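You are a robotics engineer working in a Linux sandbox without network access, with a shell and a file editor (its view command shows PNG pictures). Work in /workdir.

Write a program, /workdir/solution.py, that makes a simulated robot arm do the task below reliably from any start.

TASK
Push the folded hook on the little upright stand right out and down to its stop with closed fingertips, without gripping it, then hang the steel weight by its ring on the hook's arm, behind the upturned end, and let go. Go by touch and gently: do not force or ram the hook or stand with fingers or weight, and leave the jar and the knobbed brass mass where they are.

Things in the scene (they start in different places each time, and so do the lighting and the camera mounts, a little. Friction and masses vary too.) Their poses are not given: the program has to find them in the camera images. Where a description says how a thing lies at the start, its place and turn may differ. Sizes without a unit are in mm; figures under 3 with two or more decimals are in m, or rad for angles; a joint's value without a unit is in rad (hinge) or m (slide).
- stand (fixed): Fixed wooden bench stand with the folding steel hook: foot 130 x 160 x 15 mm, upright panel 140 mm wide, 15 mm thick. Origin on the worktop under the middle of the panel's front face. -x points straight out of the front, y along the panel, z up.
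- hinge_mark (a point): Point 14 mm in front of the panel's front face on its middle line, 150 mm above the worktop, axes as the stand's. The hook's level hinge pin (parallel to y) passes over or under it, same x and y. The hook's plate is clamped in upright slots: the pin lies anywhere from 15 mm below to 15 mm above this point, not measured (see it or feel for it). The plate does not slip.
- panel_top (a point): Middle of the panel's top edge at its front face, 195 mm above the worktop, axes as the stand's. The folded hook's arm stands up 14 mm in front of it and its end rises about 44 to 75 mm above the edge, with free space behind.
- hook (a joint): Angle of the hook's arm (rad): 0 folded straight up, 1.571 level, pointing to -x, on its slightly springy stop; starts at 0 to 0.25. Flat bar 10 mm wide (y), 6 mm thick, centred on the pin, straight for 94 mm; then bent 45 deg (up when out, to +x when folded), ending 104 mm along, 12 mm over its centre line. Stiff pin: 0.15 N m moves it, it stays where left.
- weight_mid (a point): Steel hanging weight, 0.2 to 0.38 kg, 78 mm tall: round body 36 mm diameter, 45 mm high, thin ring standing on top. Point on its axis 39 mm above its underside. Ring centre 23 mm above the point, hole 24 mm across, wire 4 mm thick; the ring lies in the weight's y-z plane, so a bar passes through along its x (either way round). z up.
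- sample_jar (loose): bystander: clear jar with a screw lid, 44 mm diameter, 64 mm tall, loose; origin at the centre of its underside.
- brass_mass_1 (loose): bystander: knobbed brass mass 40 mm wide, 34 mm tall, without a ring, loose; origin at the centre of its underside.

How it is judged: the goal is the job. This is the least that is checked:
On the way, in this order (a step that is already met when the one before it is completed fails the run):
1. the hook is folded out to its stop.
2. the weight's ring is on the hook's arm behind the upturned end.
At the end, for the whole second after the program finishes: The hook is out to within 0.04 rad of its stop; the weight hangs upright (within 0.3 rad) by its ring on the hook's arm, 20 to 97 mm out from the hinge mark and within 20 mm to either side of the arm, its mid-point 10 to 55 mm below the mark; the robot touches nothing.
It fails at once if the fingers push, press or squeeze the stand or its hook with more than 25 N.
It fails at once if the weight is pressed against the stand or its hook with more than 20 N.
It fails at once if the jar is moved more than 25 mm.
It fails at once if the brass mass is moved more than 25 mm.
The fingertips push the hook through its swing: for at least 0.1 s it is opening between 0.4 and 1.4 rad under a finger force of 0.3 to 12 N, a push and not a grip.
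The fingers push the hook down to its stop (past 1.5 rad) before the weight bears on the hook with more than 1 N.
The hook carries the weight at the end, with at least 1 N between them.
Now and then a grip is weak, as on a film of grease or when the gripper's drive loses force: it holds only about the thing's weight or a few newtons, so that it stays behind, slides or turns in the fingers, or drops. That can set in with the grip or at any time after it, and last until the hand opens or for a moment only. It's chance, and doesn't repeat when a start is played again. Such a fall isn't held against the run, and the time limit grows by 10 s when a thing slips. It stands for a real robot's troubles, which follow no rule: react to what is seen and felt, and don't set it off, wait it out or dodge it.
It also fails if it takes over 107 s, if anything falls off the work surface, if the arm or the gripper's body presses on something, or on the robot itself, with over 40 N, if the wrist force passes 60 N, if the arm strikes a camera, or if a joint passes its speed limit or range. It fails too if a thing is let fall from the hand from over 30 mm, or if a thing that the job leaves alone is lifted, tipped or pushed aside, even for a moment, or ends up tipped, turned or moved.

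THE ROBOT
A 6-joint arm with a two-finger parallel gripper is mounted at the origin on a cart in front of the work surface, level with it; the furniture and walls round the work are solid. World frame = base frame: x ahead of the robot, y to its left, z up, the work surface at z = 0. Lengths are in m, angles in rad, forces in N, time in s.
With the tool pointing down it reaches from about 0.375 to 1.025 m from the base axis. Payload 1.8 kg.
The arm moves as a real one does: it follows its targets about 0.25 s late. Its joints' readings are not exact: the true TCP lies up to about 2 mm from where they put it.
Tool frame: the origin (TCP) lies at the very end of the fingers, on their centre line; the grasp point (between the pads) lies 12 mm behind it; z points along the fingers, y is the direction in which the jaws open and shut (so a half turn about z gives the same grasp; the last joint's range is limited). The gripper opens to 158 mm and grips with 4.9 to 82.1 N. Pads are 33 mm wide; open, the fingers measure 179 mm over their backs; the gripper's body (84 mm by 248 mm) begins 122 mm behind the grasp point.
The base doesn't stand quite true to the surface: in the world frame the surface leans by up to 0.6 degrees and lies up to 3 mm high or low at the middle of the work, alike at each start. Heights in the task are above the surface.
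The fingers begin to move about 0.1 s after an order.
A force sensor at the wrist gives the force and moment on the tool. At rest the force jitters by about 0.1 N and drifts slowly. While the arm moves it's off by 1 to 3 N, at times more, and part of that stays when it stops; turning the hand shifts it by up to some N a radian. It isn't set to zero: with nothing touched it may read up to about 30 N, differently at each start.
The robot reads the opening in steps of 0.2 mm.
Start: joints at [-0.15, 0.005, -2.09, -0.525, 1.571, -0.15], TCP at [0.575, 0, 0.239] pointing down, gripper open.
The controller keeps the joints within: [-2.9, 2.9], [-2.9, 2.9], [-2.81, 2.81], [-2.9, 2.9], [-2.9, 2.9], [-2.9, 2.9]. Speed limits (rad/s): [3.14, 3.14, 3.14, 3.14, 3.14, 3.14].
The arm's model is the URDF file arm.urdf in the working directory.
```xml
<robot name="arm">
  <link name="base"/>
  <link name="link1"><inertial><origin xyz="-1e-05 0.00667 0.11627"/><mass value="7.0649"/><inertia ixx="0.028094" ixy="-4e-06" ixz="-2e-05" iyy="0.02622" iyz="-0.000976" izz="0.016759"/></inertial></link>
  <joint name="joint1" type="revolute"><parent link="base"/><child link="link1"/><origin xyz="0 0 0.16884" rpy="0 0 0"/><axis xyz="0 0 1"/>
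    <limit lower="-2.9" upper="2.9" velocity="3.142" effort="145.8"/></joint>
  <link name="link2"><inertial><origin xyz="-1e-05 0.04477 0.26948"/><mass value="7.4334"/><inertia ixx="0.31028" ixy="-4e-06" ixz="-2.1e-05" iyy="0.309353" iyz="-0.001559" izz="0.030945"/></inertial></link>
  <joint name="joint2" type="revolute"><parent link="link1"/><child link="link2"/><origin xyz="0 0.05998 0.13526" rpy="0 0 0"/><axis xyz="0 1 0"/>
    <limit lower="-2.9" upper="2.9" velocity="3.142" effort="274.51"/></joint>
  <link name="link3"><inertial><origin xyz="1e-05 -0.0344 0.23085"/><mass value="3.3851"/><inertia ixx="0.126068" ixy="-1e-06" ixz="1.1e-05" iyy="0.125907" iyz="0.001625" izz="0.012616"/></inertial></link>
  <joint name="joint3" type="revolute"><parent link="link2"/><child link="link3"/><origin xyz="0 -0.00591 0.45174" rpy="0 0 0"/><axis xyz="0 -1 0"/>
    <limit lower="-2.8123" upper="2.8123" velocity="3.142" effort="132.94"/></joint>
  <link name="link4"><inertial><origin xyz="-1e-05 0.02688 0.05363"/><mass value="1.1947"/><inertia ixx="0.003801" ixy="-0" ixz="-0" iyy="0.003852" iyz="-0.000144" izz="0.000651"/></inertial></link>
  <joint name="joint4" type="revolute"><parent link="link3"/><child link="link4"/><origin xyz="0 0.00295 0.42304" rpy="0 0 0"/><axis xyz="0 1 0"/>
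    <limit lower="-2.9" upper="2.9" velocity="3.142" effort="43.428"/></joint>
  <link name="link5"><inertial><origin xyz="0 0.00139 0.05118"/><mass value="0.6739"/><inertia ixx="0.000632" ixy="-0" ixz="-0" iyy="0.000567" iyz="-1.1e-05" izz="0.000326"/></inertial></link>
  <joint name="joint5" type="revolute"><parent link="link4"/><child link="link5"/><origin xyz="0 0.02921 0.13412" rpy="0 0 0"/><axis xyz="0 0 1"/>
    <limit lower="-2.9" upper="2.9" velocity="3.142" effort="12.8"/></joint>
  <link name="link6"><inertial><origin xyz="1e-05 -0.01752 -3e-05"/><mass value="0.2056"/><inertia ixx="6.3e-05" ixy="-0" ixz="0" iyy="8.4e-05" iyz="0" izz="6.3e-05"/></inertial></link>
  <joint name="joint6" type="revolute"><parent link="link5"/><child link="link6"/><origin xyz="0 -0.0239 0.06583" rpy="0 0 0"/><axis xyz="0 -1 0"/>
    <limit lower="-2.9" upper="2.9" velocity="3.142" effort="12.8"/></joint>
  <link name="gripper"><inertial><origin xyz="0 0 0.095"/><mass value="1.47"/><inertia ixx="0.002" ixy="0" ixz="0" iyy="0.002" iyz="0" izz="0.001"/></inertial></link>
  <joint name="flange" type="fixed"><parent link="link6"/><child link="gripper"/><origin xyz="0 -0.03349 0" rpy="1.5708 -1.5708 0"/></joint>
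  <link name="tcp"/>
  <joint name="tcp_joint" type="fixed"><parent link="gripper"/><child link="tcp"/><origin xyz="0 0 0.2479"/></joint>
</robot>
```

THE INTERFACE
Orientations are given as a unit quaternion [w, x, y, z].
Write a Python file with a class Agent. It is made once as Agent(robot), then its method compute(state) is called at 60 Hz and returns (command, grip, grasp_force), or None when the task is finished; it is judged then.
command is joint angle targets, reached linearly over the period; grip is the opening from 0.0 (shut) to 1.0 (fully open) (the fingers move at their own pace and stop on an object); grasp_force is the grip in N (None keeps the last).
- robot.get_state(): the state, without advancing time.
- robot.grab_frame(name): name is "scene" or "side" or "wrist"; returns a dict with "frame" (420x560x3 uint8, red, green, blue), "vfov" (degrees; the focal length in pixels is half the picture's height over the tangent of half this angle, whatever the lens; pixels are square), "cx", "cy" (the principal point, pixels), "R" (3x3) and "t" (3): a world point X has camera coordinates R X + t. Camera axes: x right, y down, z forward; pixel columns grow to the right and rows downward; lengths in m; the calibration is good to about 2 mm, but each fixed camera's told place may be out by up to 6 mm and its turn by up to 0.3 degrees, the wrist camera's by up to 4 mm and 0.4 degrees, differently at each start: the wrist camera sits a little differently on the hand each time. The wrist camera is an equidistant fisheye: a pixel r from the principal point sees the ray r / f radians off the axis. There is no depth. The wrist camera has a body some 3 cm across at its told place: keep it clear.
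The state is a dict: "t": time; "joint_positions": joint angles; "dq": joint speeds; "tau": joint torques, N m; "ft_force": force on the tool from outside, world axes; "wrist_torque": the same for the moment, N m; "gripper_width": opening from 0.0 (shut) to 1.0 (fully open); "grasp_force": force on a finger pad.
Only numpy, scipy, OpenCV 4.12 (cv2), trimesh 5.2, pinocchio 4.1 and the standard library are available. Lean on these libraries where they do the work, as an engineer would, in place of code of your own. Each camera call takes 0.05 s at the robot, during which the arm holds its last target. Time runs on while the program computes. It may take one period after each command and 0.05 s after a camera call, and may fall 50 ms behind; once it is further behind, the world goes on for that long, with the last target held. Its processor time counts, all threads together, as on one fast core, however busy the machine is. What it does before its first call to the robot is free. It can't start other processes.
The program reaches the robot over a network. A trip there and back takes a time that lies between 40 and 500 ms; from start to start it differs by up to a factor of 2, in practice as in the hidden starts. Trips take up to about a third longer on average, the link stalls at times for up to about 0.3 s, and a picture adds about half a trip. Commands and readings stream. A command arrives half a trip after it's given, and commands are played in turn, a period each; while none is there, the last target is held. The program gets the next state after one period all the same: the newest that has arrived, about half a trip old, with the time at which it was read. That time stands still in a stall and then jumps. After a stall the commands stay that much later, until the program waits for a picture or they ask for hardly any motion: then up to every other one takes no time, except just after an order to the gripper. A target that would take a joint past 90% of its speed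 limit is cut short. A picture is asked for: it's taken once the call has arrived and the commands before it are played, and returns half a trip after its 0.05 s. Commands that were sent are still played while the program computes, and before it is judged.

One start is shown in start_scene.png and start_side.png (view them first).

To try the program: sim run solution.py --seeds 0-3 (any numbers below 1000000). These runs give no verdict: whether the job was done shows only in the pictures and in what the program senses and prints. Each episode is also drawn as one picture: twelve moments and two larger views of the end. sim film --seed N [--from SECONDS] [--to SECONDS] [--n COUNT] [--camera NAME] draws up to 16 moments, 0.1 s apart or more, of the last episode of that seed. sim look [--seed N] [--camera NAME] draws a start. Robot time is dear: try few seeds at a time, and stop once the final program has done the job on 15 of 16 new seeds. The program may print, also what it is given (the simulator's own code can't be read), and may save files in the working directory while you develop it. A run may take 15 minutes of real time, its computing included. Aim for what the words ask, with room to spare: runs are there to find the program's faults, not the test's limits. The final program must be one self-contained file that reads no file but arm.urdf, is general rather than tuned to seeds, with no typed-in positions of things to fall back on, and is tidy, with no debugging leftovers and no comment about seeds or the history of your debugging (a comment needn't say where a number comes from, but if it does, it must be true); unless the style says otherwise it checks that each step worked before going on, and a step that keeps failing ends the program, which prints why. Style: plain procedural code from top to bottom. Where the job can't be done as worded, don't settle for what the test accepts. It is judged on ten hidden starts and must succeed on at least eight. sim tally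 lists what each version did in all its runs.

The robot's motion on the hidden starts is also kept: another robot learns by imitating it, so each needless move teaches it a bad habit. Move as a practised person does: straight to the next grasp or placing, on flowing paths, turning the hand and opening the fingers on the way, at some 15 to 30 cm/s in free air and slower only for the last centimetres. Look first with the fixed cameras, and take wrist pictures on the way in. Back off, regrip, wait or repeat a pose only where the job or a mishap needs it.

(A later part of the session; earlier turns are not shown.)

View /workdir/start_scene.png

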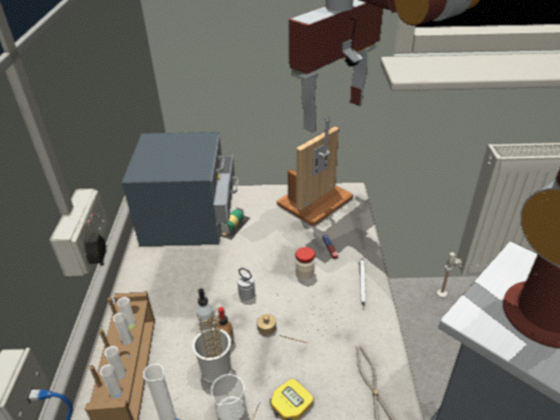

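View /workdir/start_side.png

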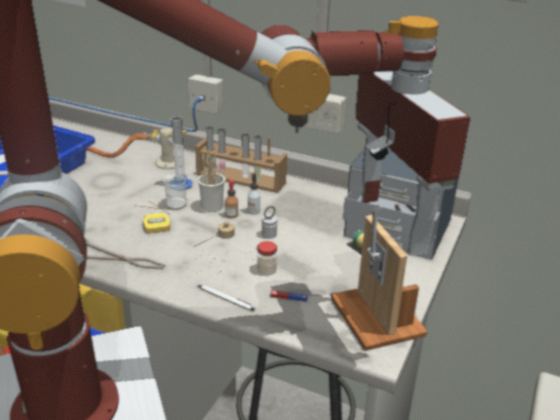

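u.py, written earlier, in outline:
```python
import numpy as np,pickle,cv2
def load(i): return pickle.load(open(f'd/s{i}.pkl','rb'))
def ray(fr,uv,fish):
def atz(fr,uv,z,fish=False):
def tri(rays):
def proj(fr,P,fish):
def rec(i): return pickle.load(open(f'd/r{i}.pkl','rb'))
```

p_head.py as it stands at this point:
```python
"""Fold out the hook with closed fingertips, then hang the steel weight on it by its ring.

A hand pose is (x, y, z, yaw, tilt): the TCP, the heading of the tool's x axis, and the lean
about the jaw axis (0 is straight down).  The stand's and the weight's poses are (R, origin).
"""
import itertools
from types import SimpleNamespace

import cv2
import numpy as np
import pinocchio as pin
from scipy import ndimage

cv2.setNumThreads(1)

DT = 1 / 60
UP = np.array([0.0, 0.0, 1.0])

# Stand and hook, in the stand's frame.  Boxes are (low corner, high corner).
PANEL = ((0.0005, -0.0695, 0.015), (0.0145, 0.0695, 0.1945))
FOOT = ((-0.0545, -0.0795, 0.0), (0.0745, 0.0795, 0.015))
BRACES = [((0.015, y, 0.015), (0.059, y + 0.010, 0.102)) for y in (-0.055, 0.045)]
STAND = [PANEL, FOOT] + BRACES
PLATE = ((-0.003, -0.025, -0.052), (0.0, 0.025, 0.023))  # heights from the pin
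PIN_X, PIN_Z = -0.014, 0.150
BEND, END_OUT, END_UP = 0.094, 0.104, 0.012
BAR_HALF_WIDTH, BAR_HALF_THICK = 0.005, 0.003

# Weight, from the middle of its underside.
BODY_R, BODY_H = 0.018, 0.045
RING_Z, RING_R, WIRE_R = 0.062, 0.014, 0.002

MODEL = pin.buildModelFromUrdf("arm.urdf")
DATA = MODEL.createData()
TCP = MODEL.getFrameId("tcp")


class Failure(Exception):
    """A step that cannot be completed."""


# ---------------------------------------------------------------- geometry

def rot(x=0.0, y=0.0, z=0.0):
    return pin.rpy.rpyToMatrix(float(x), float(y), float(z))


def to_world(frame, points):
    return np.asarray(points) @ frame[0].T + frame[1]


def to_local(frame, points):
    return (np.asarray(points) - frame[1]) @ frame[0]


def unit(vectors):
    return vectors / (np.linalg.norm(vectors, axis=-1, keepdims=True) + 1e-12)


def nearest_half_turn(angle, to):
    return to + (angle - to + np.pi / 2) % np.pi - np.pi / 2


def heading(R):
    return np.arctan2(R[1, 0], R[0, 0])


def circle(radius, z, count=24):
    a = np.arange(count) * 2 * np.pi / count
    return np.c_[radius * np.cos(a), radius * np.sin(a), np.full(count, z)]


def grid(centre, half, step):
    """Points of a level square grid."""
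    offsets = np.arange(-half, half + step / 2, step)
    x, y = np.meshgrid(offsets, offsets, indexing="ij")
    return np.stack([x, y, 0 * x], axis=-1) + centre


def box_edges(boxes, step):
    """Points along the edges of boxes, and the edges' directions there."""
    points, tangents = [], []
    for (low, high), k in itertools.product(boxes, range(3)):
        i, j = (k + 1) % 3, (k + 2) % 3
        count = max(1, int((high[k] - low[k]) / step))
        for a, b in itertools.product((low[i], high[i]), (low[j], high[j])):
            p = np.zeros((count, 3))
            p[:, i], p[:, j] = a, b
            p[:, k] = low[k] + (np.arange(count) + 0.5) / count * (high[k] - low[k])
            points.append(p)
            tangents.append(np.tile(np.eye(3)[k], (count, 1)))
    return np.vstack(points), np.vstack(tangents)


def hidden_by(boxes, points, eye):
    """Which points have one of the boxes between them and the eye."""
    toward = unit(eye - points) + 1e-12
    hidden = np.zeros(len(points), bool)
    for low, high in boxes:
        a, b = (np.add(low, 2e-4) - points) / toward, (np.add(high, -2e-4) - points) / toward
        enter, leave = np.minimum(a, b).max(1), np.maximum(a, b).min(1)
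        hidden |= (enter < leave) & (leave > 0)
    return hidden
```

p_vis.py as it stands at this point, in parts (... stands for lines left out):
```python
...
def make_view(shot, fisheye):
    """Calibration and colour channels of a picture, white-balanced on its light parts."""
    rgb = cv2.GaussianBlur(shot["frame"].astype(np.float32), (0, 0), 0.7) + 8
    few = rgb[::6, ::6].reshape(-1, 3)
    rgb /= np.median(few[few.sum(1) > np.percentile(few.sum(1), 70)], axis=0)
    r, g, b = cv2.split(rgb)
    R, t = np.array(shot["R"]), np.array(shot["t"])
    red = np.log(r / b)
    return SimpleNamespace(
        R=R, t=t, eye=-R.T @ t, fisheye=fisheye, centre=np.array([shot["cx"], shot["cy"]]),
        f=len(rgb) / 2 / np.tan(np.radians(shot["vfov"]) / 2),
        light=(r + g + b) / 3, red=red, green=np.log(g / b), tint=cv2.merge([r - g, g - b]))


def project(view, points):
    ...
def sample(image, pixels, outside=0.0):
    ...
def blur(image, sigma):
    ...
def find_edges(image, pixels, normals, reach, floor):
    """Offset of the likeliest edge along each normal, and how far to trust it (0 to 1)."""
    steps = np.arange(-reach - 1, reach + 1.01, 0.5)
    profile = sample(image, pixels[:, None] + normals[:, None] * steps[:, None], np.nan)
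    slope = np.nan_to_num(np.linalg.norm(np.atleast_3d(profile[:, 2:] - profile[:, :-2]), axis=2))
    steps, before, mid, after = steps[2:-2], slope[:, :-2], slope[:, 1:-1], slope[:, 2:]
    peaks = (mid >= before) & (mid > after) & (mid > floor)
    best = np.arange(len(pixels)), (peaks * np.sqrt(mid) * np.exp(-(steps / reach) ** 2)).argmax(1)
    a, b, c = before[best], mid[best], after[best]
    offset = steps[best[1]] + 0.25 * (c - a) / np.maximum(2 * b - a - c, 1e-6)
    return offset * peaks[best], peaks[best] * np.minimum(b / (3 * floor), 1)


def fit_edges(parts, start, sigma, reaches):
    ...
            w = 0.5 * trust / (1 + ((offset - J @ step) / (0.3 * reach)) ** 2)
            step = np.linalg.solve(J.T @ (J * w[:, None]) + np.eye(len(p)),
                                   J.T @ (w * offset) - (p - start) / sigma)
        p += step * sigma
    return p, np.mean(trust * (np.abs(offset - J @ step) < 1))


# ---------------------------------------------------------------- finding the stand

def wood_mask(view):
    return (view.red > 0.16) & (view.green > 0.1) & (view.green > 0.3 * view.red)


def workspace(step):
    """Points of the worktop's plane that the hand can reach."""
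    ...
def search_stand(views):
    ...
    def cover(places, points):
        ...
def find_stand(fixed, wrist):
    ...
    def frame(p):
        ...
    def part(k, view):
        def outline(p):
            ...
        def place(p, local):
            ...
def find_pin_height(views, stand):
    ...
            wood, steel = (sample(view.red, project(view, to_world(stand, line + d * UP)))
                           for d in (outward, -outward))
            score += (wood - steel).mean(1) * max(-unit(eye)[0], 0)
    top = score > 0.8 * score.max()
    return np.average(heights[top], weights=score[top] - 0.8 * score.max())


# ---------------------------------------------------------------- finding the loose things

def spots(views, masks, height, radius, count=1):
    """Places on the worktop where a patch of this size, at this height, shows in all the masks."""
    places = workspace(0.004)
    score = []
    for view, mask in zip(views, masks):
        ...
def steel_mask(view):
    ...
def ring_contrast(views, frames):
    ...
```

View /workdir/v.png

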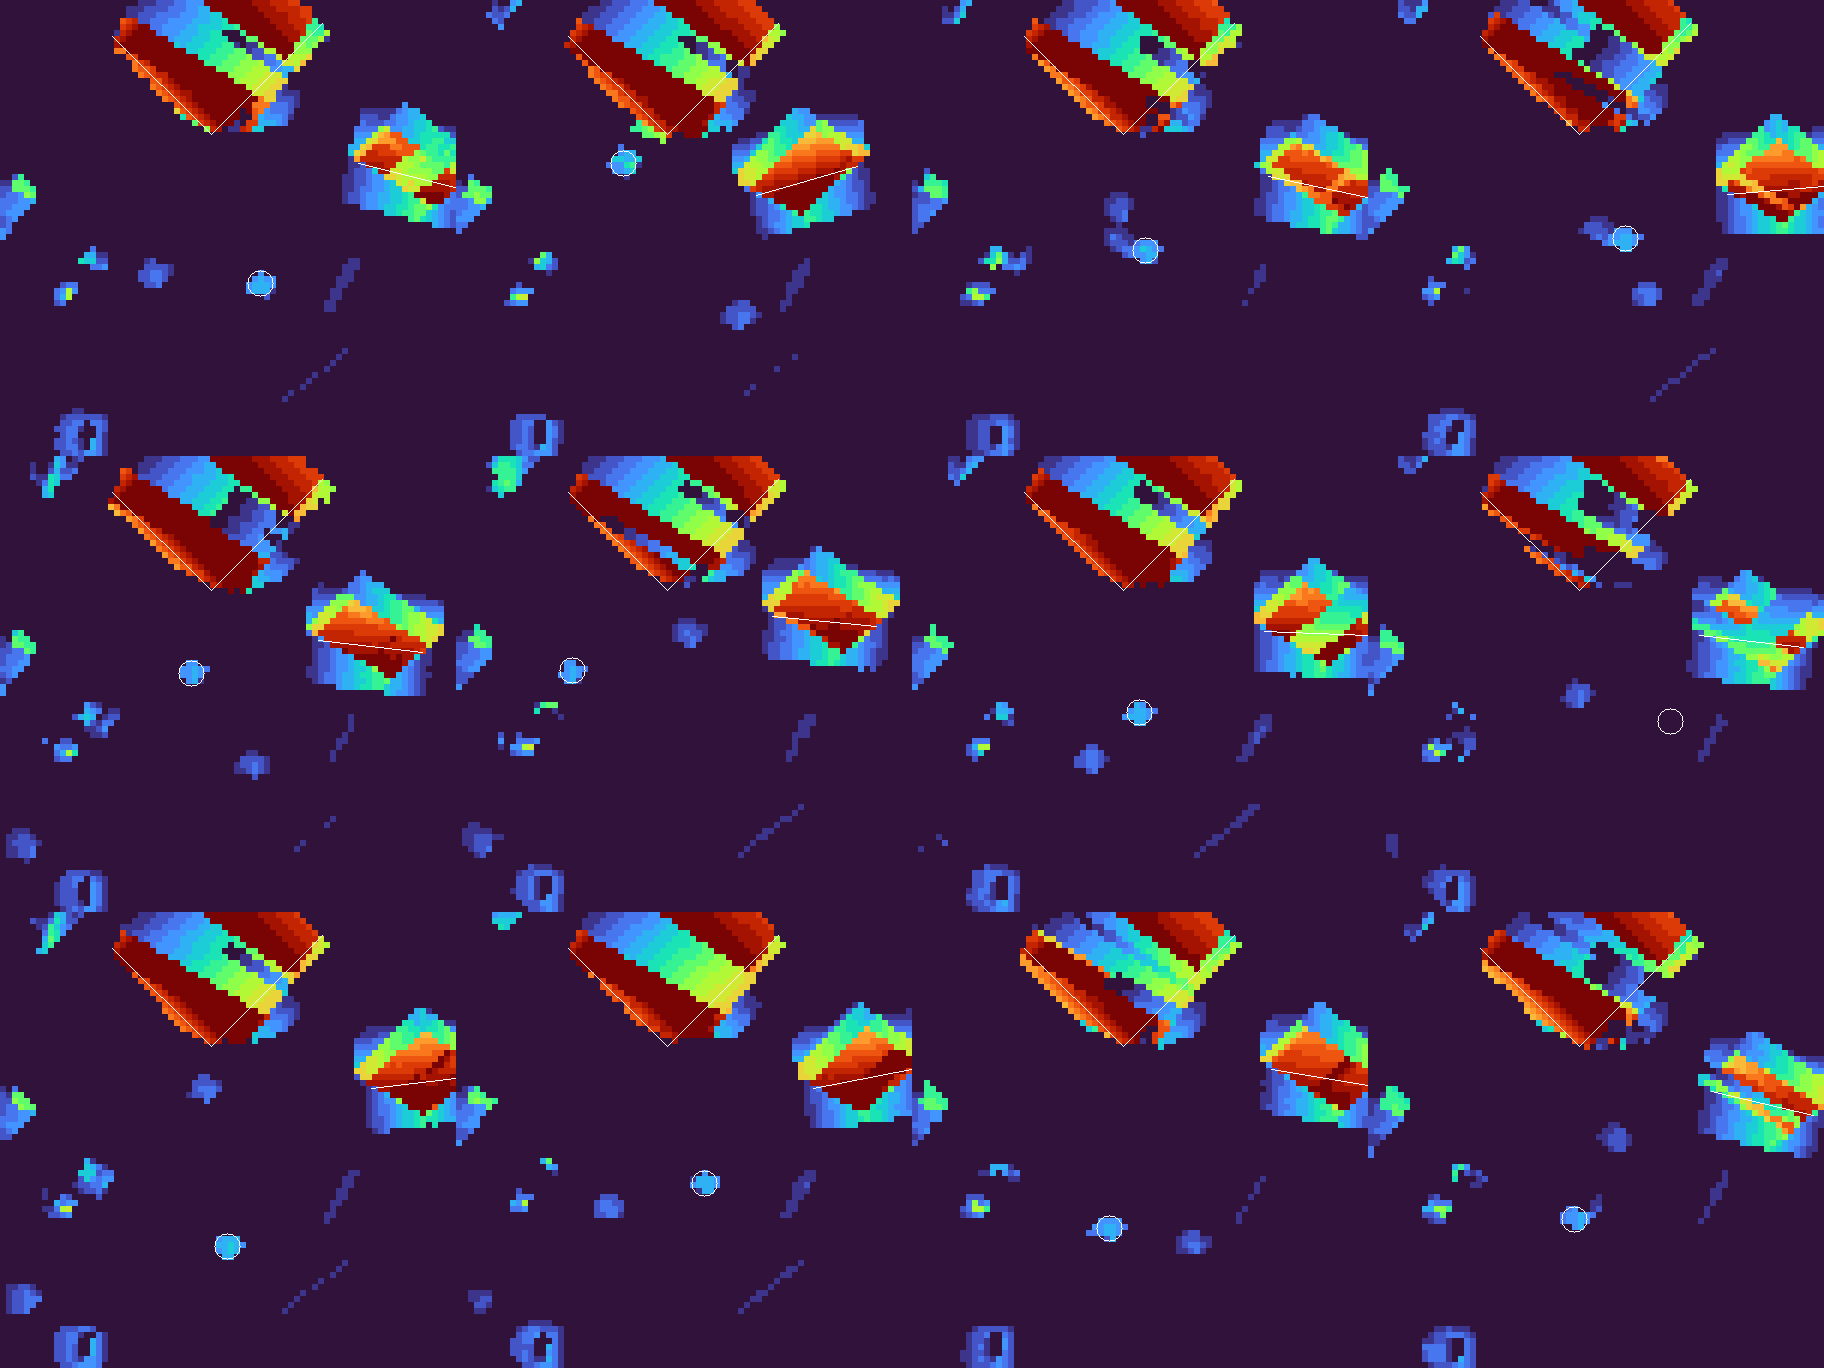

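```bash
cd /workdir; python3 - <<'E'
h=open('p_head.py').read()
h=h.replace('''MODEL = pin.build''','''JAR_R, JAR_H = 0.022, 0.064
BRASS_R, BRASS_H = 0.020, 0.034

# Hand, in the tool frame.
FULL_OPENING = 0.158
PRE_OPENING = 0.054
GRIP_FORCE = 20.0
TIP_THICK = 0.007
FINGER = ((TIP_THICK + 0.002, -0.020, 0.0), (0.013, -0.050, -0.020), (0.018, -0.134, -0.050))  # thickness, z range
HAND_BODY = [((-0.042, -0.124, -0.300), (0.042, 0.124, -0.134)),
             ((-0.080, -0.020, -0.200), (0.0, 0.020, -0.134)),  # fitting on the -x side
             ((0.0, -0.010, -0.250), (0.100, 0.028, -0.210))]  # camera
WRIST_R = 0.06

HOVER = 0.105  # fingertip height from which the weight is looked at
ATTEMPTS = 5

MODEL = pin.build''').replace("RING_Z, RING_R, WIRE_R = 0.062, 0.014, 0.002\n\nJAR","RING_Z, RING_R, WIRE_R = 0.062, 0.014, 0.002\n\n# Bystanders.\nJAR")
h=h.replace('''def unit(vectors):''','''def compose(outer, inner):
    return outer[0] @ inner[0], to_world(outer, inner[1])


def invert(frame):
    return frame[0].T, -frame[0].T @ frame[1]


def unit(vectors):''')
h=h.replace('''def hidden_by(''','''def hand_boxes(opening):
    half = opening / 2
    return HAND_BODY + [((-0.018, y, low), (0.018, y + thick, high))
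                        for thick, low, high in FINGER for y in (half, -half - thick)]


def hook_frame(pin_height, angle=np.pi / 2):
    """The hook in the stand's frame: origin on the pin, -x along the arm, z off its upper face."""
    return rot(y=np.pi / 2 - angle), np.array([PIN_X, 0, pin_height])


def hidden_by(''')
open('p_head.py','w').write(h)

v=open('p_vis.py').read()
v=v[:v.index('# ---------------------------------------------------------------- finding the loose')]
v=v.replace('''    red = np.log(r / b)
    return''','''    light = (r + g + b) / 3
    return''').replace('''        light=(r + g + b) / 3, red=red, green=np.log(g / b), tint=cv2.merge([r - g, g - b]))''','''        light=light, red=np.log(r / b), green=np.log(g / b), tint=cv2.merge([r - g, g - b]),
        shade=cv2.merge([0.6 * light, 2 * blur(r - b, 1.0)]))''')
v=v.replace('''    """Offset of the likeliest edge along each normal, and how far to trust it (0 to 1)."""''','''    """Offset of the likeliest edge along each normal, and how far to trust it (0 to 1).

    In a one-channel image only edges that rise along the normal count.
    """''').replace('''    slope = np.nan_to_num(np.linalg.norm(np.atleast_3d(profile[:, 2:] - profile[:, :-2]), axis=2))
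''','''    slope = np.nan_to_num(profile[:, 2:] - profile[:, :-2])
    slope = np.maximum(slope, 0) if image.ndim == 2 else np.linalg.norm(slope, axis=2)
''')
v=v.replace('''# ---------------------------------------------------------------- finding the stand
''','''def calibrate_mount(view, hand):
    """The wrist camera's true pose in the tool frame, from the open pads and the body's rim."""
    told = compose(invert(hand), (view.R.T, view.eye))
    lines = [((0.042, -0.06, -0.163), (0.042, 0.06, -0.163), 30)]
    for side in (-1, 1):
        face, back = side * FULL_OPENING / 2, side * (FULL_OPENING / 2 + 0.0015)
        x, near, far = 0.0151, -0.0047, -0.0493
        lines += [((x, back, near), (x, back, far), 12), ((x, back, far), (-x, back, far), 12),
                  ((-x, face, far), (-x, face, near), 12), ((-x, face, near), (x, face, near), 12)]
    points = np.vstack([np.linspace(a, b, n + 4)[2:-2] for a, b, n in lines])
    tangents = np.vstack([np.tile(unit(np.subtract(b, a)), (n, 1)) for a, b, n in lines])

    def mount(p):
        return rot(*p[3:]) @ told[0], told[1] + p[:3]

    def place(p, local):
        return project(view, to_world(hand, to_world(told, to_local(mount(p), local))))

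    redness = cv2.merge([view.tint[..., 0], np.zeros_like(view.light)])
    p, quality = fit_edges([(redness, 0.004, lambda p: (points, tangents), place)],
                           np.zeros(6), [0.0025] * 3 + [0.003] * 3, (14, 8, 4, 2, 2))
    log("mount", p * 1e3, quality)
    if quality < 0.4:
        raise Failure("the wrist camera does not see the fingers")
    return told, mount(p)


def remount(view, told, true):
    """Put a wrist view's camera where it really was, and note where the hand was."""
    view.hand = compose((view.R.T, view.eye), invert(told))
    camera = compose(view.hand, true)
    view.R, view.t = invert(camera)
    view.eye = camera[1]
    return view


# ---------------------------------------------------------------- finding the stand
''')
v+='''def refit_hook(view, stand, pin_height, angle, angle_sigma):
    """The stand's pose and the hook's angle from a close wrist view of the hook folded out."""
    points, tangents = box_edges([PANEL, FOOT], 0.004)
    out = np.linspace(0.02, BEND, 30)
    rim = [np.c_[-out, np.full(30, y), np.full(30, BAR_HALF_THICK)] for y in (-BAR_HALF_WIDTH, BAR_HALF_WIDTH)]
    end = np.c_[np.full(8, -END_OUT - 0.001), np.linspace(-0.0035, 0.0035, 8), np.full(8, END_UP - 0.003)]
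    bar = np.vstack(rim + [end]), np.repeat([[1.0, 0, 0], [0, 1, 0]], (60, 8), axis=0)

    def frame(p):
        return compose(stand, (rot(z=p[3]), p[:3]))

    def outline(p):
        seen = ~hidden_by(STAND, points, to_local(frame(p), view.eye)) & (np.abs(points[:, 1]) > 0.015)
        return points[seen], tangents[seen]

    def place_hook(p, local):
        return project(view, to_world(compose(frame(p), hook_frame(pin_height, p[4])), local))

    parts = [(view.tint, 0.012, outline, lambda p, local: project(view, to_world(frame(p), local))),
             (view.shade, 0.015, lambda p: bar, place_hook)]
    p, quality = fit_edges(parts, [0, 0, 0, 0, angle], [0.003, 0.003, 0.0002, 0.01, angle_sigma], (9, 6, 4, 2, 2))
    log("hook", p[:4] * 1e3, p[4], quality)
    if quality < 0.3:
        raise Failure("the hook is not to be seen in front of the hand")
    return frame(p), p[4]


# ---------------------------------------------------------------- finding the loose things

def steel_mask(view):
    """Steel is a little bluer than the worktop around it, in light and in shadow."""
    plain = (np.abs(view.red) < 0.07)[::4, ::4]
    around = blur(view.red[::4, ::4] * plain, 8) / (blur(plain, 8) + 1e-3)
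    blueness = cv2.resize(around, view.red.shape[::-1]) - blur(view.red, 0.8)
    return np.clip(blueness / 0.05, 0, 1) * (blueness < 0.25)


def spots(views, masks, height, radius, count=1):
    """(strength, place) where a patch of this size, at this height, shows in two of the masks."""
    places = workspace(0.004)
    score = []
    for view, mask in zip(views, masks):
        distance = view.eye[2] if view.fisheye else np.linalg.norm(view.eye - places.mean(0))
        size = 0.6 * radius * view.f / distance
        patch = np.maximum(blur(mask, size) - blur(mask, 2 * size), 0)
        score.append(sample(patch, project(view, places + height * UP)))
    score = np.sqrt(np.prod(np.sort(score, axis=0)[-2:], axis=0))
    found = []
    for _ in range(count):
        found.append((score.max(), places[score.argmax()]))
        score[np.linalg.norm(places - found[-1][1], axis=1) < 0.03] = 0
    return found


def survey(fixed):
    """Points of everything that stands on the worktop, and the bare places between."""
    cells = workspace(0.008)
    heights = np.arange(0.01, 0.215, 0.01)
    columns = cells[:, None] + heights[:, None] * UP
    solid, bare = True, True
    for view in fixed:
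        marked = (steel_mask(view) > 0.8) | (np.abs(view.red) > 0.12) | (view.light < 0.25)
        marked = cv2.morphologyEx(marked.astype(np.float32), cv2.MORPH_CLOSE, np.ones((5, 5)))
        solid &= sample(marked, project(view, columns)) > 0.5
        light = sample(view.light, project(view, cells))
        plain = (marked == 0) & (view.light > 0.75 * np.percentile(light[light > 0], 75))
        bare &= sample(cv2.erode(plain.astype(np.float32), np.ones((15, 19))), project(view, cells)) > 0.5
    filled = solid & (np.cumsum(solid, axis=1) > 0.75 * np.arange(1, len(heights) + 1))
    clutter = columns[heights <= (filled * heights).max(1)[:, None]]

    lids = [(view.red > 0.4) & (view.green < 0.2 * view.red) for view in fixed]
    brassy = [wood_mask(view) & (view.green > 0.5 * view.red) & (view.red < 0.8) for view in fixed]
    jar, brass = spots(fixed, lids, JAR_H - 0.004, JAR_R)[0][1], spots(fixed, brassy, 0.013, BRASS_R)[0][1]
    log("jar", jar, "brass", brass, len(clutter), bare.sum())
    bystanders = [place + circle(radius, z) for place, radius, top in ((jar, JAR_R, JAR_H), (brass, BRASS_R, BRASS_H))
                  for z in np.linspace(0.01, top, 4)]
    return clutter, np.vstack(bystanders), cells[bare]


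def match_weight(views, Rs, origins):
    """For many poses at once: how dark the wire is against its sides, and how steely the body."""
    def spread(local):
        return np.einsum("nij,kj->nki", Rs, local)

    a = np.linspace(-0.6, np.pi + 0.6, 15)
    wire = spread(np.c_[0 * a, RING_R * np.cos(a), RING_Z + RING_R * np.sin(a)]) + origins[:, None]
    along = spread(np.c_[0 * a, -np.sin(a), np.cos(a)])
    axis = spread(np.outer([0.004, 0.022, 0.041], UP)) + origins[:, None]
    ring = body = 0
    for view in views:
        side = 2.2 * WIRE_R * unit(np.cross(along, view.eye - wire))
        left, mid, right = (np.log(sample(view.light, project(view, wire + k * side), 1.0)) for k in (-1, 0, 1))
        ring += np.clip(0.25 * (left + right) + 0.5 * np.minimum(left, right) - mid, -0.1, 0.35).mean(1)
        side = BODY_R * unit(np.cross(Rs[:, None, :, 2], view.eye - axis))
        steel = steel_mask(view)
        for k, share in ((-1.25, -0.5), (-0.7, 0.33), (0, 0.33), (0.7, 0.33), (1.25, -0.5)):
            body += share * sample(steel, project(view, axis + k * side)).mean(1)
    return ring / len(views), body / len(views)


def weight_poses(middle, half, step, lying):
    """All turns of the weight, standing or lying, on a grid of places round the middle."""
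    turns = [rot(z=a) for a in np.radians(np.arange(0, 180, 10))]
    if lying:
        turns = [rot(y=np.pi / 2, z=a) @ turn for a in np.radians(np.arange(0, 360, 12)) for turn in turns[::3]]
    places = grid(middle, half, step).reshape(-1, 3) + (BODY_R if lying else BODY_H / 2) * UP
    Rs = np.repeat(turns, len(places), axis=0)
    return Rs, np.tile(places, (len(turns), 1)) - Rs[:, :, 2] * BODY_H / 2


def find_weight(views, surface, rejected):
    """The likeliest place of the weight, and its pose there if it stands upright."""
    found = []
    for strength, place in spots(views, [steel_mask(view) for view in views], BODY_H / 2, 0.02, 6):
        if all(np.linalg.norm((place - other)[:2]) > 0.03 for other in rejected):
            Rs, origins = weight_poses(place + surface * UP, 0.004, 0.002, False)
            ring, body = match_weight(views[:2], Rs, origins)
            best = (ring + 0.1 * body).argmax()
            # Nothing stands above the weight's ring; a bottle of its size has a dark cap there.
            above = max(sample(view.light, project(view, origins[best] + 0.09 * UP)) for view in views[:2])
            found.append((strength + min(ring[best], 0.06) - 0.2 * (above < 0.45), (Rs[best], origins[best])))
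            log("  weight?", origins[best], np.degrees(heading(Rs[best])), strength, ring[best], body[best], above)
    if not found:
        raise Failure("the weight is not to be seen")
    return max(found, key=lambda item: item[0])[1]


def weight_outlines(eye):
    """(points, tangents) of the ring's outline and of the body's, in the weight's frame."""
    a = np.linspace(-np.pi / 2, 1.5 * np.pi, 64, endpoint=False)
    wire = np.c_[0 * a, RING_R * np.cos(a), RING_Z + RING_R * np.sin(a)]
    along = np.c_[0 * a, -np.sin(a), np.cos(a)]
    side = WIRE_R * unit(np.cross(along, eye - wire))
    free = np.tile(np.sin(a) > -0.85, 2)  # a boss holds the bottom of the ring
    ring = np.vstack([wire + side, wire - side])[free], np.vstack([-along, along])[free]

    top, bottom = circle(BODY_R - 0.0003, BODY_H - 0.0005, 48), circle(BODY_R - 0.0003, 0.0005, 48)
    facing = ((eye - top) * top)[:, :2].sum(1) > 0
    rims = np.vstack([top[facing | (eye[2] > BODY_H)], bottom[facing | (eye[2] < 0)]])
    graze = np.arctan2(eye[1], eye[0]) + np.array([-1, 1]) * np.arccos(min(BODY_R / np.hypot(*eye[:2]), 1))
    flanks = np.array([[BODY_R * np.cos(g), BODY_R * np.sin(g), z] for g in graze for z in np.linspace(0.004, 0.04, 10)])
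    body = np.vstack([rims, flanks]), np.vstack([unit(np.cross(UP, rims)), np.tile(UP, (len(flanks), 1))])

    def apart_from_wire(outline, gap):
        rays = unit(outline[0] - eye)
        seen = np.linalg.norm(np.cross(rays[:, None], wire - eye), axis=2).min(1) > gap
        return outline[0][seen], outline[1][seen]

    return apart_from_wire(ring, 0.95 * WIRE_R), apart_from_wire(body, 1.7 * WIRE_R)


def fit_weight(view, guess, axes, sigma, opening):
    """Refine the weight's pose.  sigma: shifts along and turns about the axes, then its own spin."""
    middle = to_world(guess, 0.03 * UP)

    def frame(p):
        R = axes @ rot(*p[3:6]) @ axes.T @ guess[0] @ rot(z=p[6])
        return R, middle + axes @ p[:3] - 0.03 * R[:, 2]

    def outline(p, which):
        points, tangents = weight_outlines(to_local(frame(p), view.eye))[which]
        in_hand = to_local(view.hand, to_world(frame(p), points))
        seen = ~hidden_by(hand_boxes(opening - 0.002), in_hand, to_local(view.hand, view.eye))
        return points[seen], tangents[seen]

    def place(p, local):
        return project(view, to_world(frame(p), local))

    parts = [(np.log(view.light), 0.03, lambda p: outline(p, 0), place),
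             (view.shade, 0.012, lambda p: outline(p, 1), place)]
    p, quality = fit_edges(parts, np.zeros(7), np.maximum(sigma, 1e-6), (4, 3, 2.5, 2, 2, 2))
    return frame(p), quality


def see_weight(view, middle, opening, fallen):
    """The weight's pose on the worktop near the middle, or None if it is not there."""
    fits = []
    for lying in (False, True) if fallen else (False,):
        Rs, origins = weight_poses(middle, 0.021 if fallen else 0.012, 0.003 if lying else 0.002, lying)
        ring, body = match_weight([view], Rs, origins)
        score = ring + 0.15 * body
        sigma = [0.003, 0.003, 0.006 if fallen else 0.003, 0, 0, 0.2 * lying, 0.3]
        for _ in range(3 if fallen else 1):
            best = score.argmax()
            fits.append(fit_weight(view, (Rs[best], origins[best]), np.eye(3), sigma, opening))
            score[np.abs(np.einsum("nij,ij->nj", Rs, Rs[best])).min(1) > 0.9] = -1
    pose, quality = max(fits, key=lambda fit: fit[1])
    log("see", pose[1] * 1e3, (pose[1] - middle) * 1e3, np.degrees(heading(pose[0])), pose[0][:, 2], [round(f[1], 2) for f in fits])
    return pose if quality > 0.4 else None


def see_held(view, held):
    """The weight's pose in the tool frame, allowing for slides and turns; None if not seen."""
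    expected = compose(view.hand, held)
    axes = rot(z=heading(view.hand[0]))
    pads = to_world(view.hand, [0, 0, -0.012])
    turns = [axes @ rot(y=a) @ axes.T for a in np.arange(-0.6, 0.61, 0.1)]
    slips = [(turn @ expected[0], pads + turn @ (expected[1] - pads) + axes @ [x, 0, -z])
             for turn in turns for x in np.arange(-0.006, 0.0061, 0.002) for z in np.arange(-0.004, 0.025, 0.002)]
    ring, body = match_weight([view], *map(np.array, zip(*slips)))
    sigma = [0.002, 0.001, 0.004, 0.005, 0.05, 0, 0.08]
    same, moved = (fit_weight(view, guess, axes, sigma, 2 * BODY_R)
                   for guess in (expected, slips[(ring + 0.15 * body).argmax()]))
    pose, quality = moved if moved[1] > same[1] + 0.05 else same
    for f, qq in (same, moved):
        log("held", (to_world(f, RING_Z * UP) - to_world(expected, RING_Z * UP)) @ axes * 1e3, np.degrees(pin.log3(axes.T @ f[0] @ expected[0].T @ axes)), qq)
    return compose(invert(view.hand), pose) if quality > 0.4 else None


'''
open('p_vis.py','w').write(v)
E
cat > t9.py <<'E'
exec(open('p_head.py').read()+open('p_vis.py').read()+open('p_mot.py').read())
from u import load,rec
import time
np.set_printoptions(precision=3,suppress=True,linewidth=200)
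log=print
def draw(shot,view,w):
    im=cv2.resize((255*(shot['frame']/255.)**.6).astype('u1'),None,fx=5,fy=5,interpolation=cv2.INTER_CUBIC)
    for (P,T),c in zip(weight_outlines(to_local(w,view.eye)),[(255,255,0),(0,255,255)]):
        for u in project(view,to_world(w,P)): cv2.circle(im,tuple(np.int32(u*5+2.5)),2,c,-1)
    c=np.int32(project(view,to_world(w,[0,0,.04]))*5); return im[c[1]-280:c[1]+280,c[0]-250:c[0]+250]
ims=[]
for i in (0,6):
    S=rec(i)['shots']; V=[make_view(s[1],s[0]=='wrist') for s in S]
    m=calibrate_mount(V[2],forward(S[2][2]['joint_positions']))
    for v in V:
        if v.fisheye: remount(v,*m)
    t=time.time()
    stand,pz=find_stand(V[:2],V[2]); survey(V[:2]); w=find_weight(V[:2],stand[1][2],[]); print(time.time()-t)
    r=[]
    for k in (3,4,5):
        t=time.time(); w2=see_weight(V[k],w[1],.056,False); print(time.time()-t,V[k].hand[1]); 
        if k==4: wg=w2; r.append(draw(S[k][1],V[k],w2))
    held=compose(invert(V[5].hand),wg); held[1][1]=0
    for k in (6,7):
        t=time.time(); h=see_held(V[k],held); print(time.time()-t); r.append(draw(S[k][1],V[k],compose(V[k].hand,h)))
    refit_hook(V[7],stand,{0:.1575,6:.1629}[i]-stand[1][2],np.pi/2,.05)
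    refit_hook(V[7],stand,{0:.1575,6:.1629}[i]-stand[1][2],np.pi/2,.0001)
    ims.append(np.hstack(r))
cv2.imwrite('v.png',np.vstack(ims)[...,::-1])
E
python3 t9.py
```

View /workdir/v.png

```text
mount [ 0.753 -0.574 -0.327 -0.723  4.353  1.499] 0.8335207442915629
stand [592.038  58.492  -1.049] -13.624676554842944 [ 2.766  2.386 -2.036  2.581] 0.666063527225092
jar [0.542 0.324 0.   ] brass [0.462 0.4   0.   ] 21614 1402
  weight? [ 0.446  0.256 -0.001] 119.99999999999999 0.40396124 0.1548113 0.9365641 1.0907712
  weight? [ 0.49   0.482 -0.001] 59.99999999999999 0.2751256 0.09258906 0.41240242 0.7416786
  weight? [ 0.664  0.32  -0.001] 89.99999999999999 0.21937546 0.0042562373 0.43637478 0.61669624
  weight? [ 0.306  0.586 -0.001] 140.0 0.21078163 -0.0003957129 0.3174289 1.0660312
  weight? [ 0.782  0.18  -0.001] 50.00000000000001 0.20729722 -0.023872849 0.3596928 0.6619818
  weight? [ 0.698  0.388 -0.001] 0.0 0.19681248 0.0024029594 0.21700686 0.6085502
0.20280790328979492
see [446.    258.     -1.049] [0. 2. 0.] 119.99999999999999 [0. 0. 1.] [0.0]
0.017429351806640625 [0.445 0.255 0.117]
see [446.    258.     -1.049] [0. 2. 0.] 119.99999999999999 [0. 0. 1.] [0.0]
0.01732182502746582 [0.444 0.254 0.1  ]
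Traceback (most recent call last):
  File "/workdir/t9.py", line 22, in <module>
    if k==4: wg=w2; r.append(draw(S[k][1],V[k],w2))
                             ~~~~^^^^^^^^^^^^^^^^^
  File "/workdir/t9.py", line 8, in draw
    for (P,T),c in zip(weight_outlines(to_local(w,view.eye)),[(255,255,0),(0,255,255)]):
                                       ~~~~~~~~^^^^^^^^^^^^
  File "<string>", line 71, in to_local
TypeError: 'NoneType' object is not subscriptable
```

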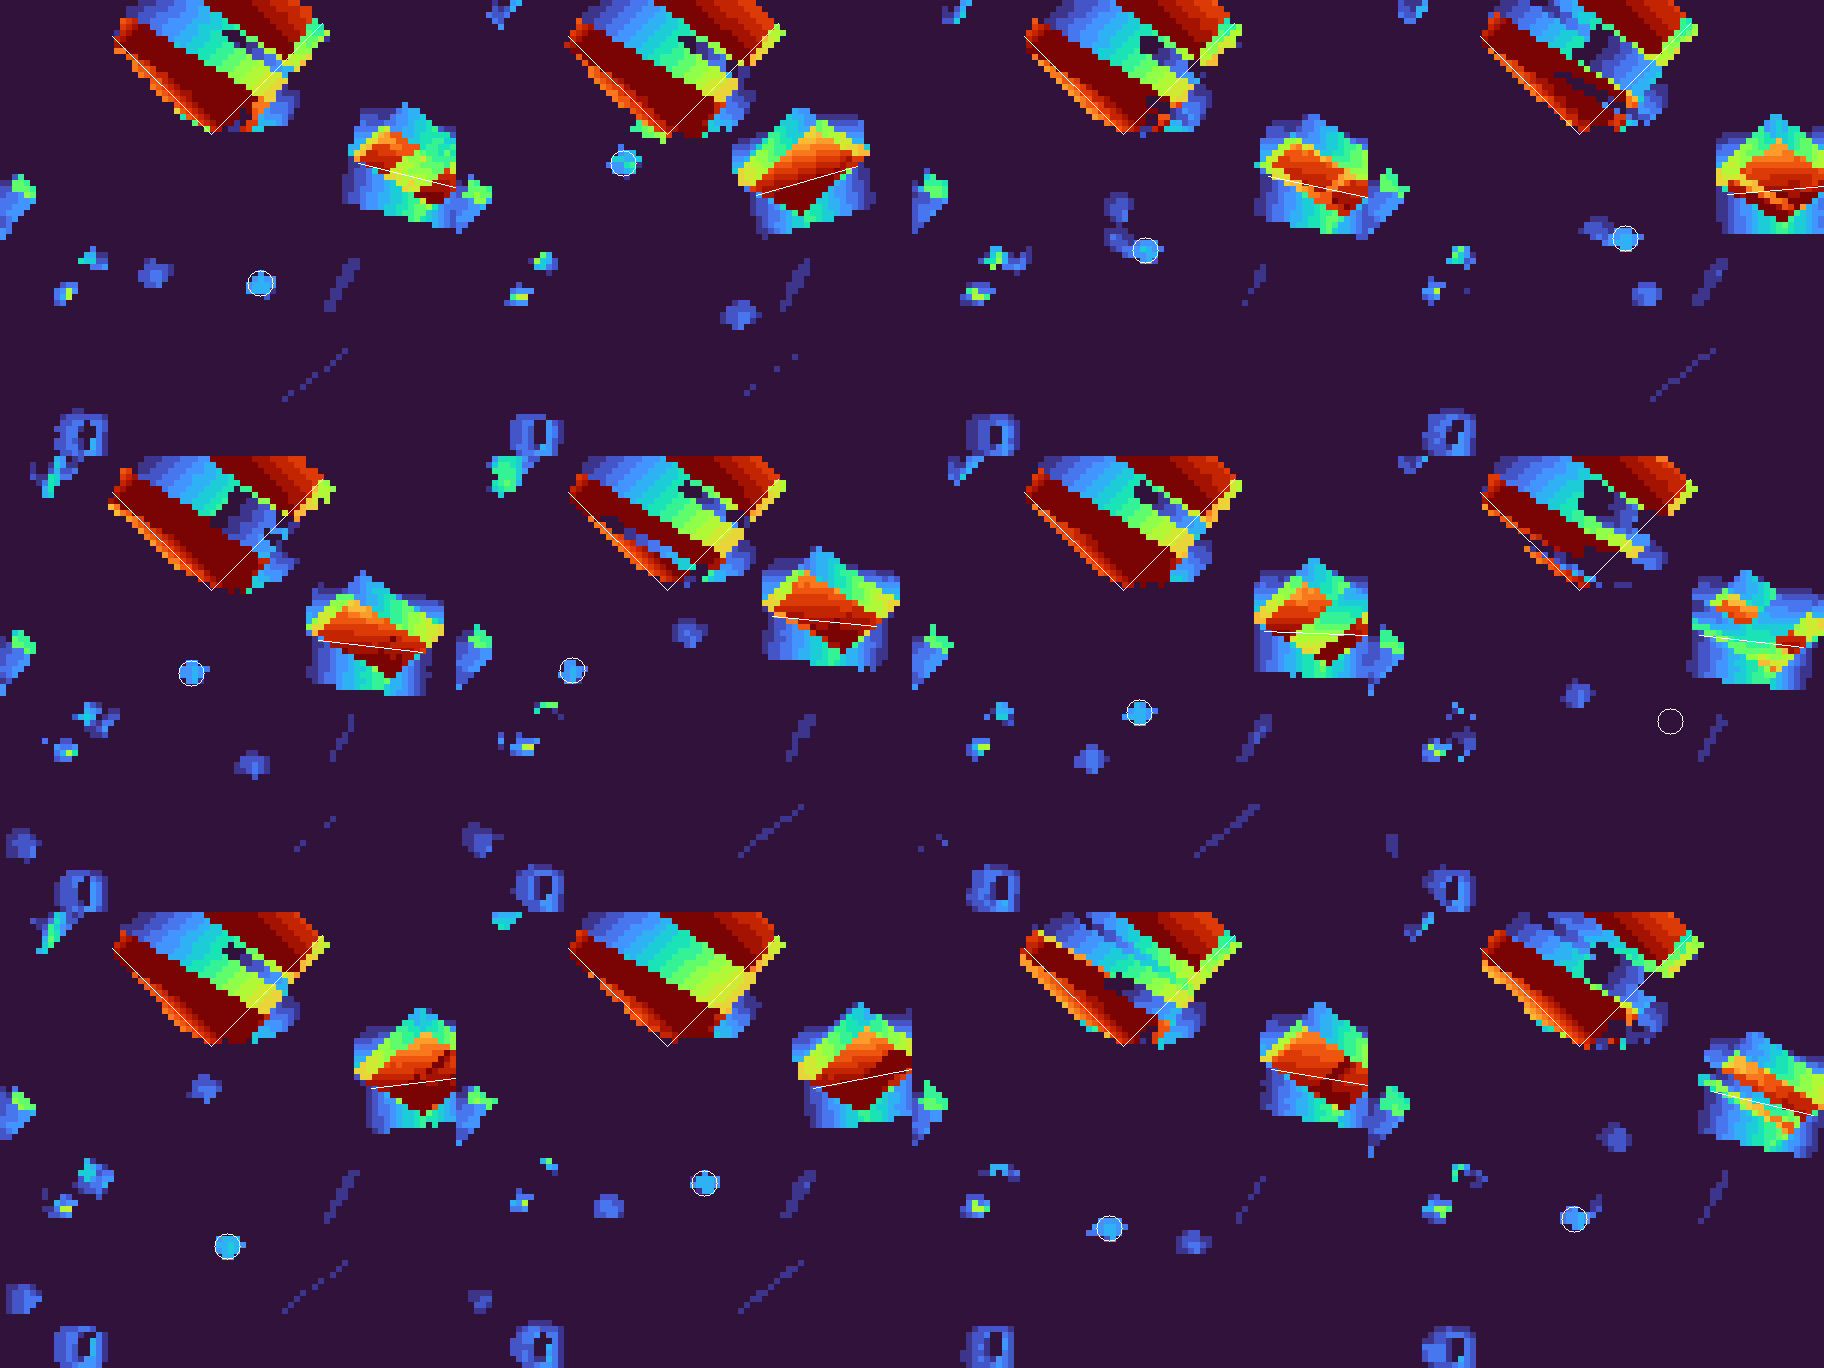

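```bash
cd /workdir; python3 - <<'E'
h=open('p_head.py').read()
h=h.replace('''def hand_boxes(opening):
    half = opening / 2
    return HAND_BODY + [((-0.018, y, low), (0.018, y + thick, high))
                        for thick''','''def finger_boxes(opening):
    half = opening / 2
    return [((-0.018, y, low), (0.018, y + thick, high))
            for thick''')
open('p_head.py','w').write(h)
v=open('p_vis.py').read()
v=v.replace("hand_boxes(opening - 0.002)","finger_boxes(opening)")
v=v.replace('''            above = max(sample(view.light, project(view, origins[best] + 0.09 * UP)) for view in views[:2])
            found.append((strength + min(ring[best], 0.06) - 0.2 * (above < 0.45), (Rs[best], origins[best])))''','''            over = grid(origins[best] + 0.092 * UP, 0.008, 0.004)
            above = max(sample(view.light, project(view, over)).min() for view in views[:2])
            merit = strength + 0.1 * body[best] + min(ring[best], 0.06) - 0.1 * (above < 0.3)
            found.append((merit, (Rs[best], origins[best])))''').replace('log("  weight?", origins','log("  weight?", round(merit, 2), origins')
open('p_vis.py','w').write(v)
E
python3 t9.py
cat > t10.py <<'E'
exec(open('p_head.py').read()+open('p_vis.py').read()+open('p_mot.py').read())
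from u import load
np.set_printoptions(precision=3,suppress=True,linewidth=200)
L=[]
log=lambda *a:L.append(a)
for i in range(16):
    o=load(i); V=[make_view(o[n],n=='wrist') for n in('scene','side','wrist')]
    remount(V[2],*calibrate_mount(V[2],forward(o['st']['joint_positions'])))
    stand,pz=find_stand(V[:2],V[2]); L.clear(); find_weight(V[:2],stand[1][2],[])
    print(i,round(stand[1][2]*1e3,1),*[np.r_[a[1],a[2][:2],a[4:]] for a in sorted(L,key=lambda a:-a[1])[:2]])
E
python3 t10.py
```

View /workdir/v.png

```text
mount [ 0.753 -0.574 -0.327 -0.723  4.353  1.499] 0.8335207442915629
stand [592.038  58.492  -1.049] -13.624676554842944 [ 2.766  2.386 -2.036  2.581] 0.666063527225092
jar [0.542 0.324 0.   ] brass [0.462 0.4   0.   ] 21614 1402
  weight? 0.56 [ 0.446  0.256 -0.001] 119.99999999999999 0.40396124 0.1548113 0.9365641 1.0682445
  weight? 0.38 [ 0.49   0.482 -0.001] 59.99999999999999 0.2751256 0.09258906 0.41240242 0.35287267
  weight? 0.27 [ 0.664  0.32  -0.001] 89.99999999999999 0.21937546 0.0042562373 0.43637478 0.6077522
  weight? 0.24 [ 0.306  0.586 -0.001] 140.0 0.21078163 -0.0003957129 0.3174289 0.94977105
  weight? 0.22 [ 0.782  0.18  -0.001] 50.00000000000001 0.20729722 -0.023872849 0.3596928 0.6017193
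  weight? 0.22 [ 0.698  0.388 -0.001] 0.0 0.19681248 0.0024029594 0.21700686 0.51733786
0.20291972160339355
see [445.751 258.174  -3.265] [-0.249  2.174 -2.216] 117.7375923075303 [-0. -0.  1.] [np.float64(0.94)]
0.03177499771118164 [0.445 0.255 0.117]
see [445.643 257.924  -2.608] [-0.357  1.924 -1.56 ] 117.89525657561227 [ 0. -0.  1.] [np.float64(0.89)]
0.03165316581726074 [0.444 0.254 0.1  ]
see [445.544 257.707  -1.583] [-0.456  1.707 -0.535] 117.68692403579061 [0. 0. 1.] [np.float64(0.93)]
0.03150534629821777 [0.444 0.254 0.026]
held [-0.575  0.442  5.188] [-0.108 -0.36  -0.215] 0.8730209616222823
held [-0.52   0.437  5.336] [-0.109 -0.467 -0.222] 0.8668565918944474
0.044419288635253906
held [-0.89   0.434  4.473] [-0.095 -0.602 -0.167] 0.8796894129990154
held [-0.852  0.436  4.541] [-0.095 -0.794 -0.176] 0.8806645370077812
0.044893741607666016
hook [ 0.15  -0.59  -0.047 -0.115] 1.6029589746305966 0.8524209262981807
hook [ 0.238 -0.713 -0.062  1.32 ] 1.5707967971535826 0.7564457656994258
mount [-0.762 -0.768  1.735 -0.499  2.636  1.222] 0.8415961960951487
stand [587.763  64.962  -0.58 ] -2.263947865233478 [-2.225 -0.27   1.117 -0.927] 0.6785073006555201
jar [0.37  0.248 0.   ] brass [0.418 0.364 0.   ] 21881 1221
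  weight? 0.56 [ 0.48   0.302 -0.001] 40.0 0.40343186 0.20434988 0.9323526 0.97783446
  weight? 0.35 [ 0.306  0.57  -0.001] 140.0 0.3114571 -0.004674116 0.4737332 0.91654396
  weight? 0.41 [ 0.494  0.48  -0.001] 59.99999999999999 0.30376217 0.13500488 0.43383178 0.36348814
  weight? 0.3 [ 0.714  0.394 -0.001] 140.0 0.2700647 0.0017808875 0.25069255 0.62108785
  weight? 0.3 [ 0.662  0.32  -0.001] 70.0 0.2447566 0.0071945945 0.44544816 0.60449064
  weight? 0.26 [ 0.68   0.356 -0.001] 29.999999999999996 0.23050083 0.006736198 0.23134786 0.56699085
0.19117331504821777
see [478.384 302.414  -3.065] [-1.616  0.414 -2.485] 32.03414708761398 [ 0. -0.  1.] [np.float64(0.94)]
0.032898902893066406 [0.481 0.3   0.116]
see [478.391 302.275  -3.264] [-1.609  0.275 -2.684] 32.12836379467711 [ 0. -0.  1.] [np.float64(0.94)]
0.031951189041137695 [0.48  0.302 0.1  ]
see [478.701 301.728  -2.275] [-1.299 -0.272 -1.695] 32.44673812779628 [ 0. -0.  1.] [np.float64(0.96)]
0.034099578857421875 [0.48  0.302 0.022]
held [-0.032 -0.022  2.603] [0.104 0.031 0.138] 0.9346059577903528
held [-0.552  0.016  1.366] [ 0.118 -0.356  0.129] 0.9501923569317522
0.04721832275390625
held [-0.267 -0.     2.107] [ 0.152 -0.341 -0.191] 0.9614768533003812
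held [-1.555  0.082 -0.968] [ 0.131 -0.936 -0.177] 0.9164264726227728
0.04688620567321777
hook [ 0.072  0.105 -0.124  0.564] 1.6187671273270154 0.7532697401608631
hook [ 0.134  0.038 -0.13   1.307] 1.5707967762698054 0.6902794044488555
0 -1.5 [0.56  0.446 0.256 0.404 0.163 0.94  1.068] [0.38  0.49  0.482 0.279 0.092 0.406 0.353]
1 -2.2 [0.53  0.61  0.374 0.38  0.088 0.919 1.032] [0.38  0.492 0.482 0.278 0.142 0.394 0.456]
2 -1.9 [0.54  0.494 0.292 0.395 0.162 0.822 0.974] [0.41  0.49  0.484 0.308 0.073 0.406 0.306]
3 -1.5 [0.56  0.506 0.264 0.413 0.136 0.89  0.973] [0.3   0.492 0.48  0.298 0.136 0.418 0.289]
4 -5.5 [0.55  0.532 0.346 0.4   0.174 0.909 0.89 ] [0.37  0.486 0.484 0.275 0.121 0.38  0.351]
5 -5.3 [0.5   0.53  0.45  0.344 0.136 0.937 0.63 ] [0.37  0.706 0.408 0.304 0.007 0.624 0.418]
6 -0.7 [0.56  0.48  0.302 0.403 0.207 0.934 0.978] [0.41  0.494 0.48  0.304 0.135 0.429 0.376]
7 -3.5 [0.48  0.47  0.2   0.337 0.125 0.787 0.457] [0.37  0.496 0.48  0.276 0.111 0.307 0.523]
8 -2.8 [0.53  0.378 0.3   0.375 0.23  0.923 1.012] [0.35  0.306 0.568 0.297 0.005 0.46  0.808]
9 -2.2 [0.51  0.46  0.274 0.357 0.181 0.906 1.074] [0.34  0.706 0.404 0.299 0.005 0.388 0.501]
10 -3.2 [0.53  0.408 0.338 0.379 0.167 0.867 0.815] [0.36  0.496 0.482 0.268 0.088 0.346 0.579]
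11 -1.9 [0.52  0.418 0.328 0.377 0.17  0.797 0.66 ] [0.39  0.492 0.48  0.286 0.108 0.395 0.539]
12 -3.3 [0.53  0.378 0.228 0.376 0.228 0.912 1.087] [0.33  0.304 0.568 0.29  0.003 0.422 0.772]
13 -0.1 [0.53  0.4   0.308 0.385 0.164 0.895 0.951] [0.36  0.708 0.404 0.29  0.002 0.662 0.525]
14 -2.7 [0.52  0.464 0.372 0.378 0.125 0.779 0.639] [0.37  0.492 0.484 0.271 0.086 0.414 0.425]
15 -3.9 [0.52  0.372 0.434 0.364 0.205 0.984 0.678] [0.36  0.306 0.568 0.313 0.001 0.497 0.811]
```

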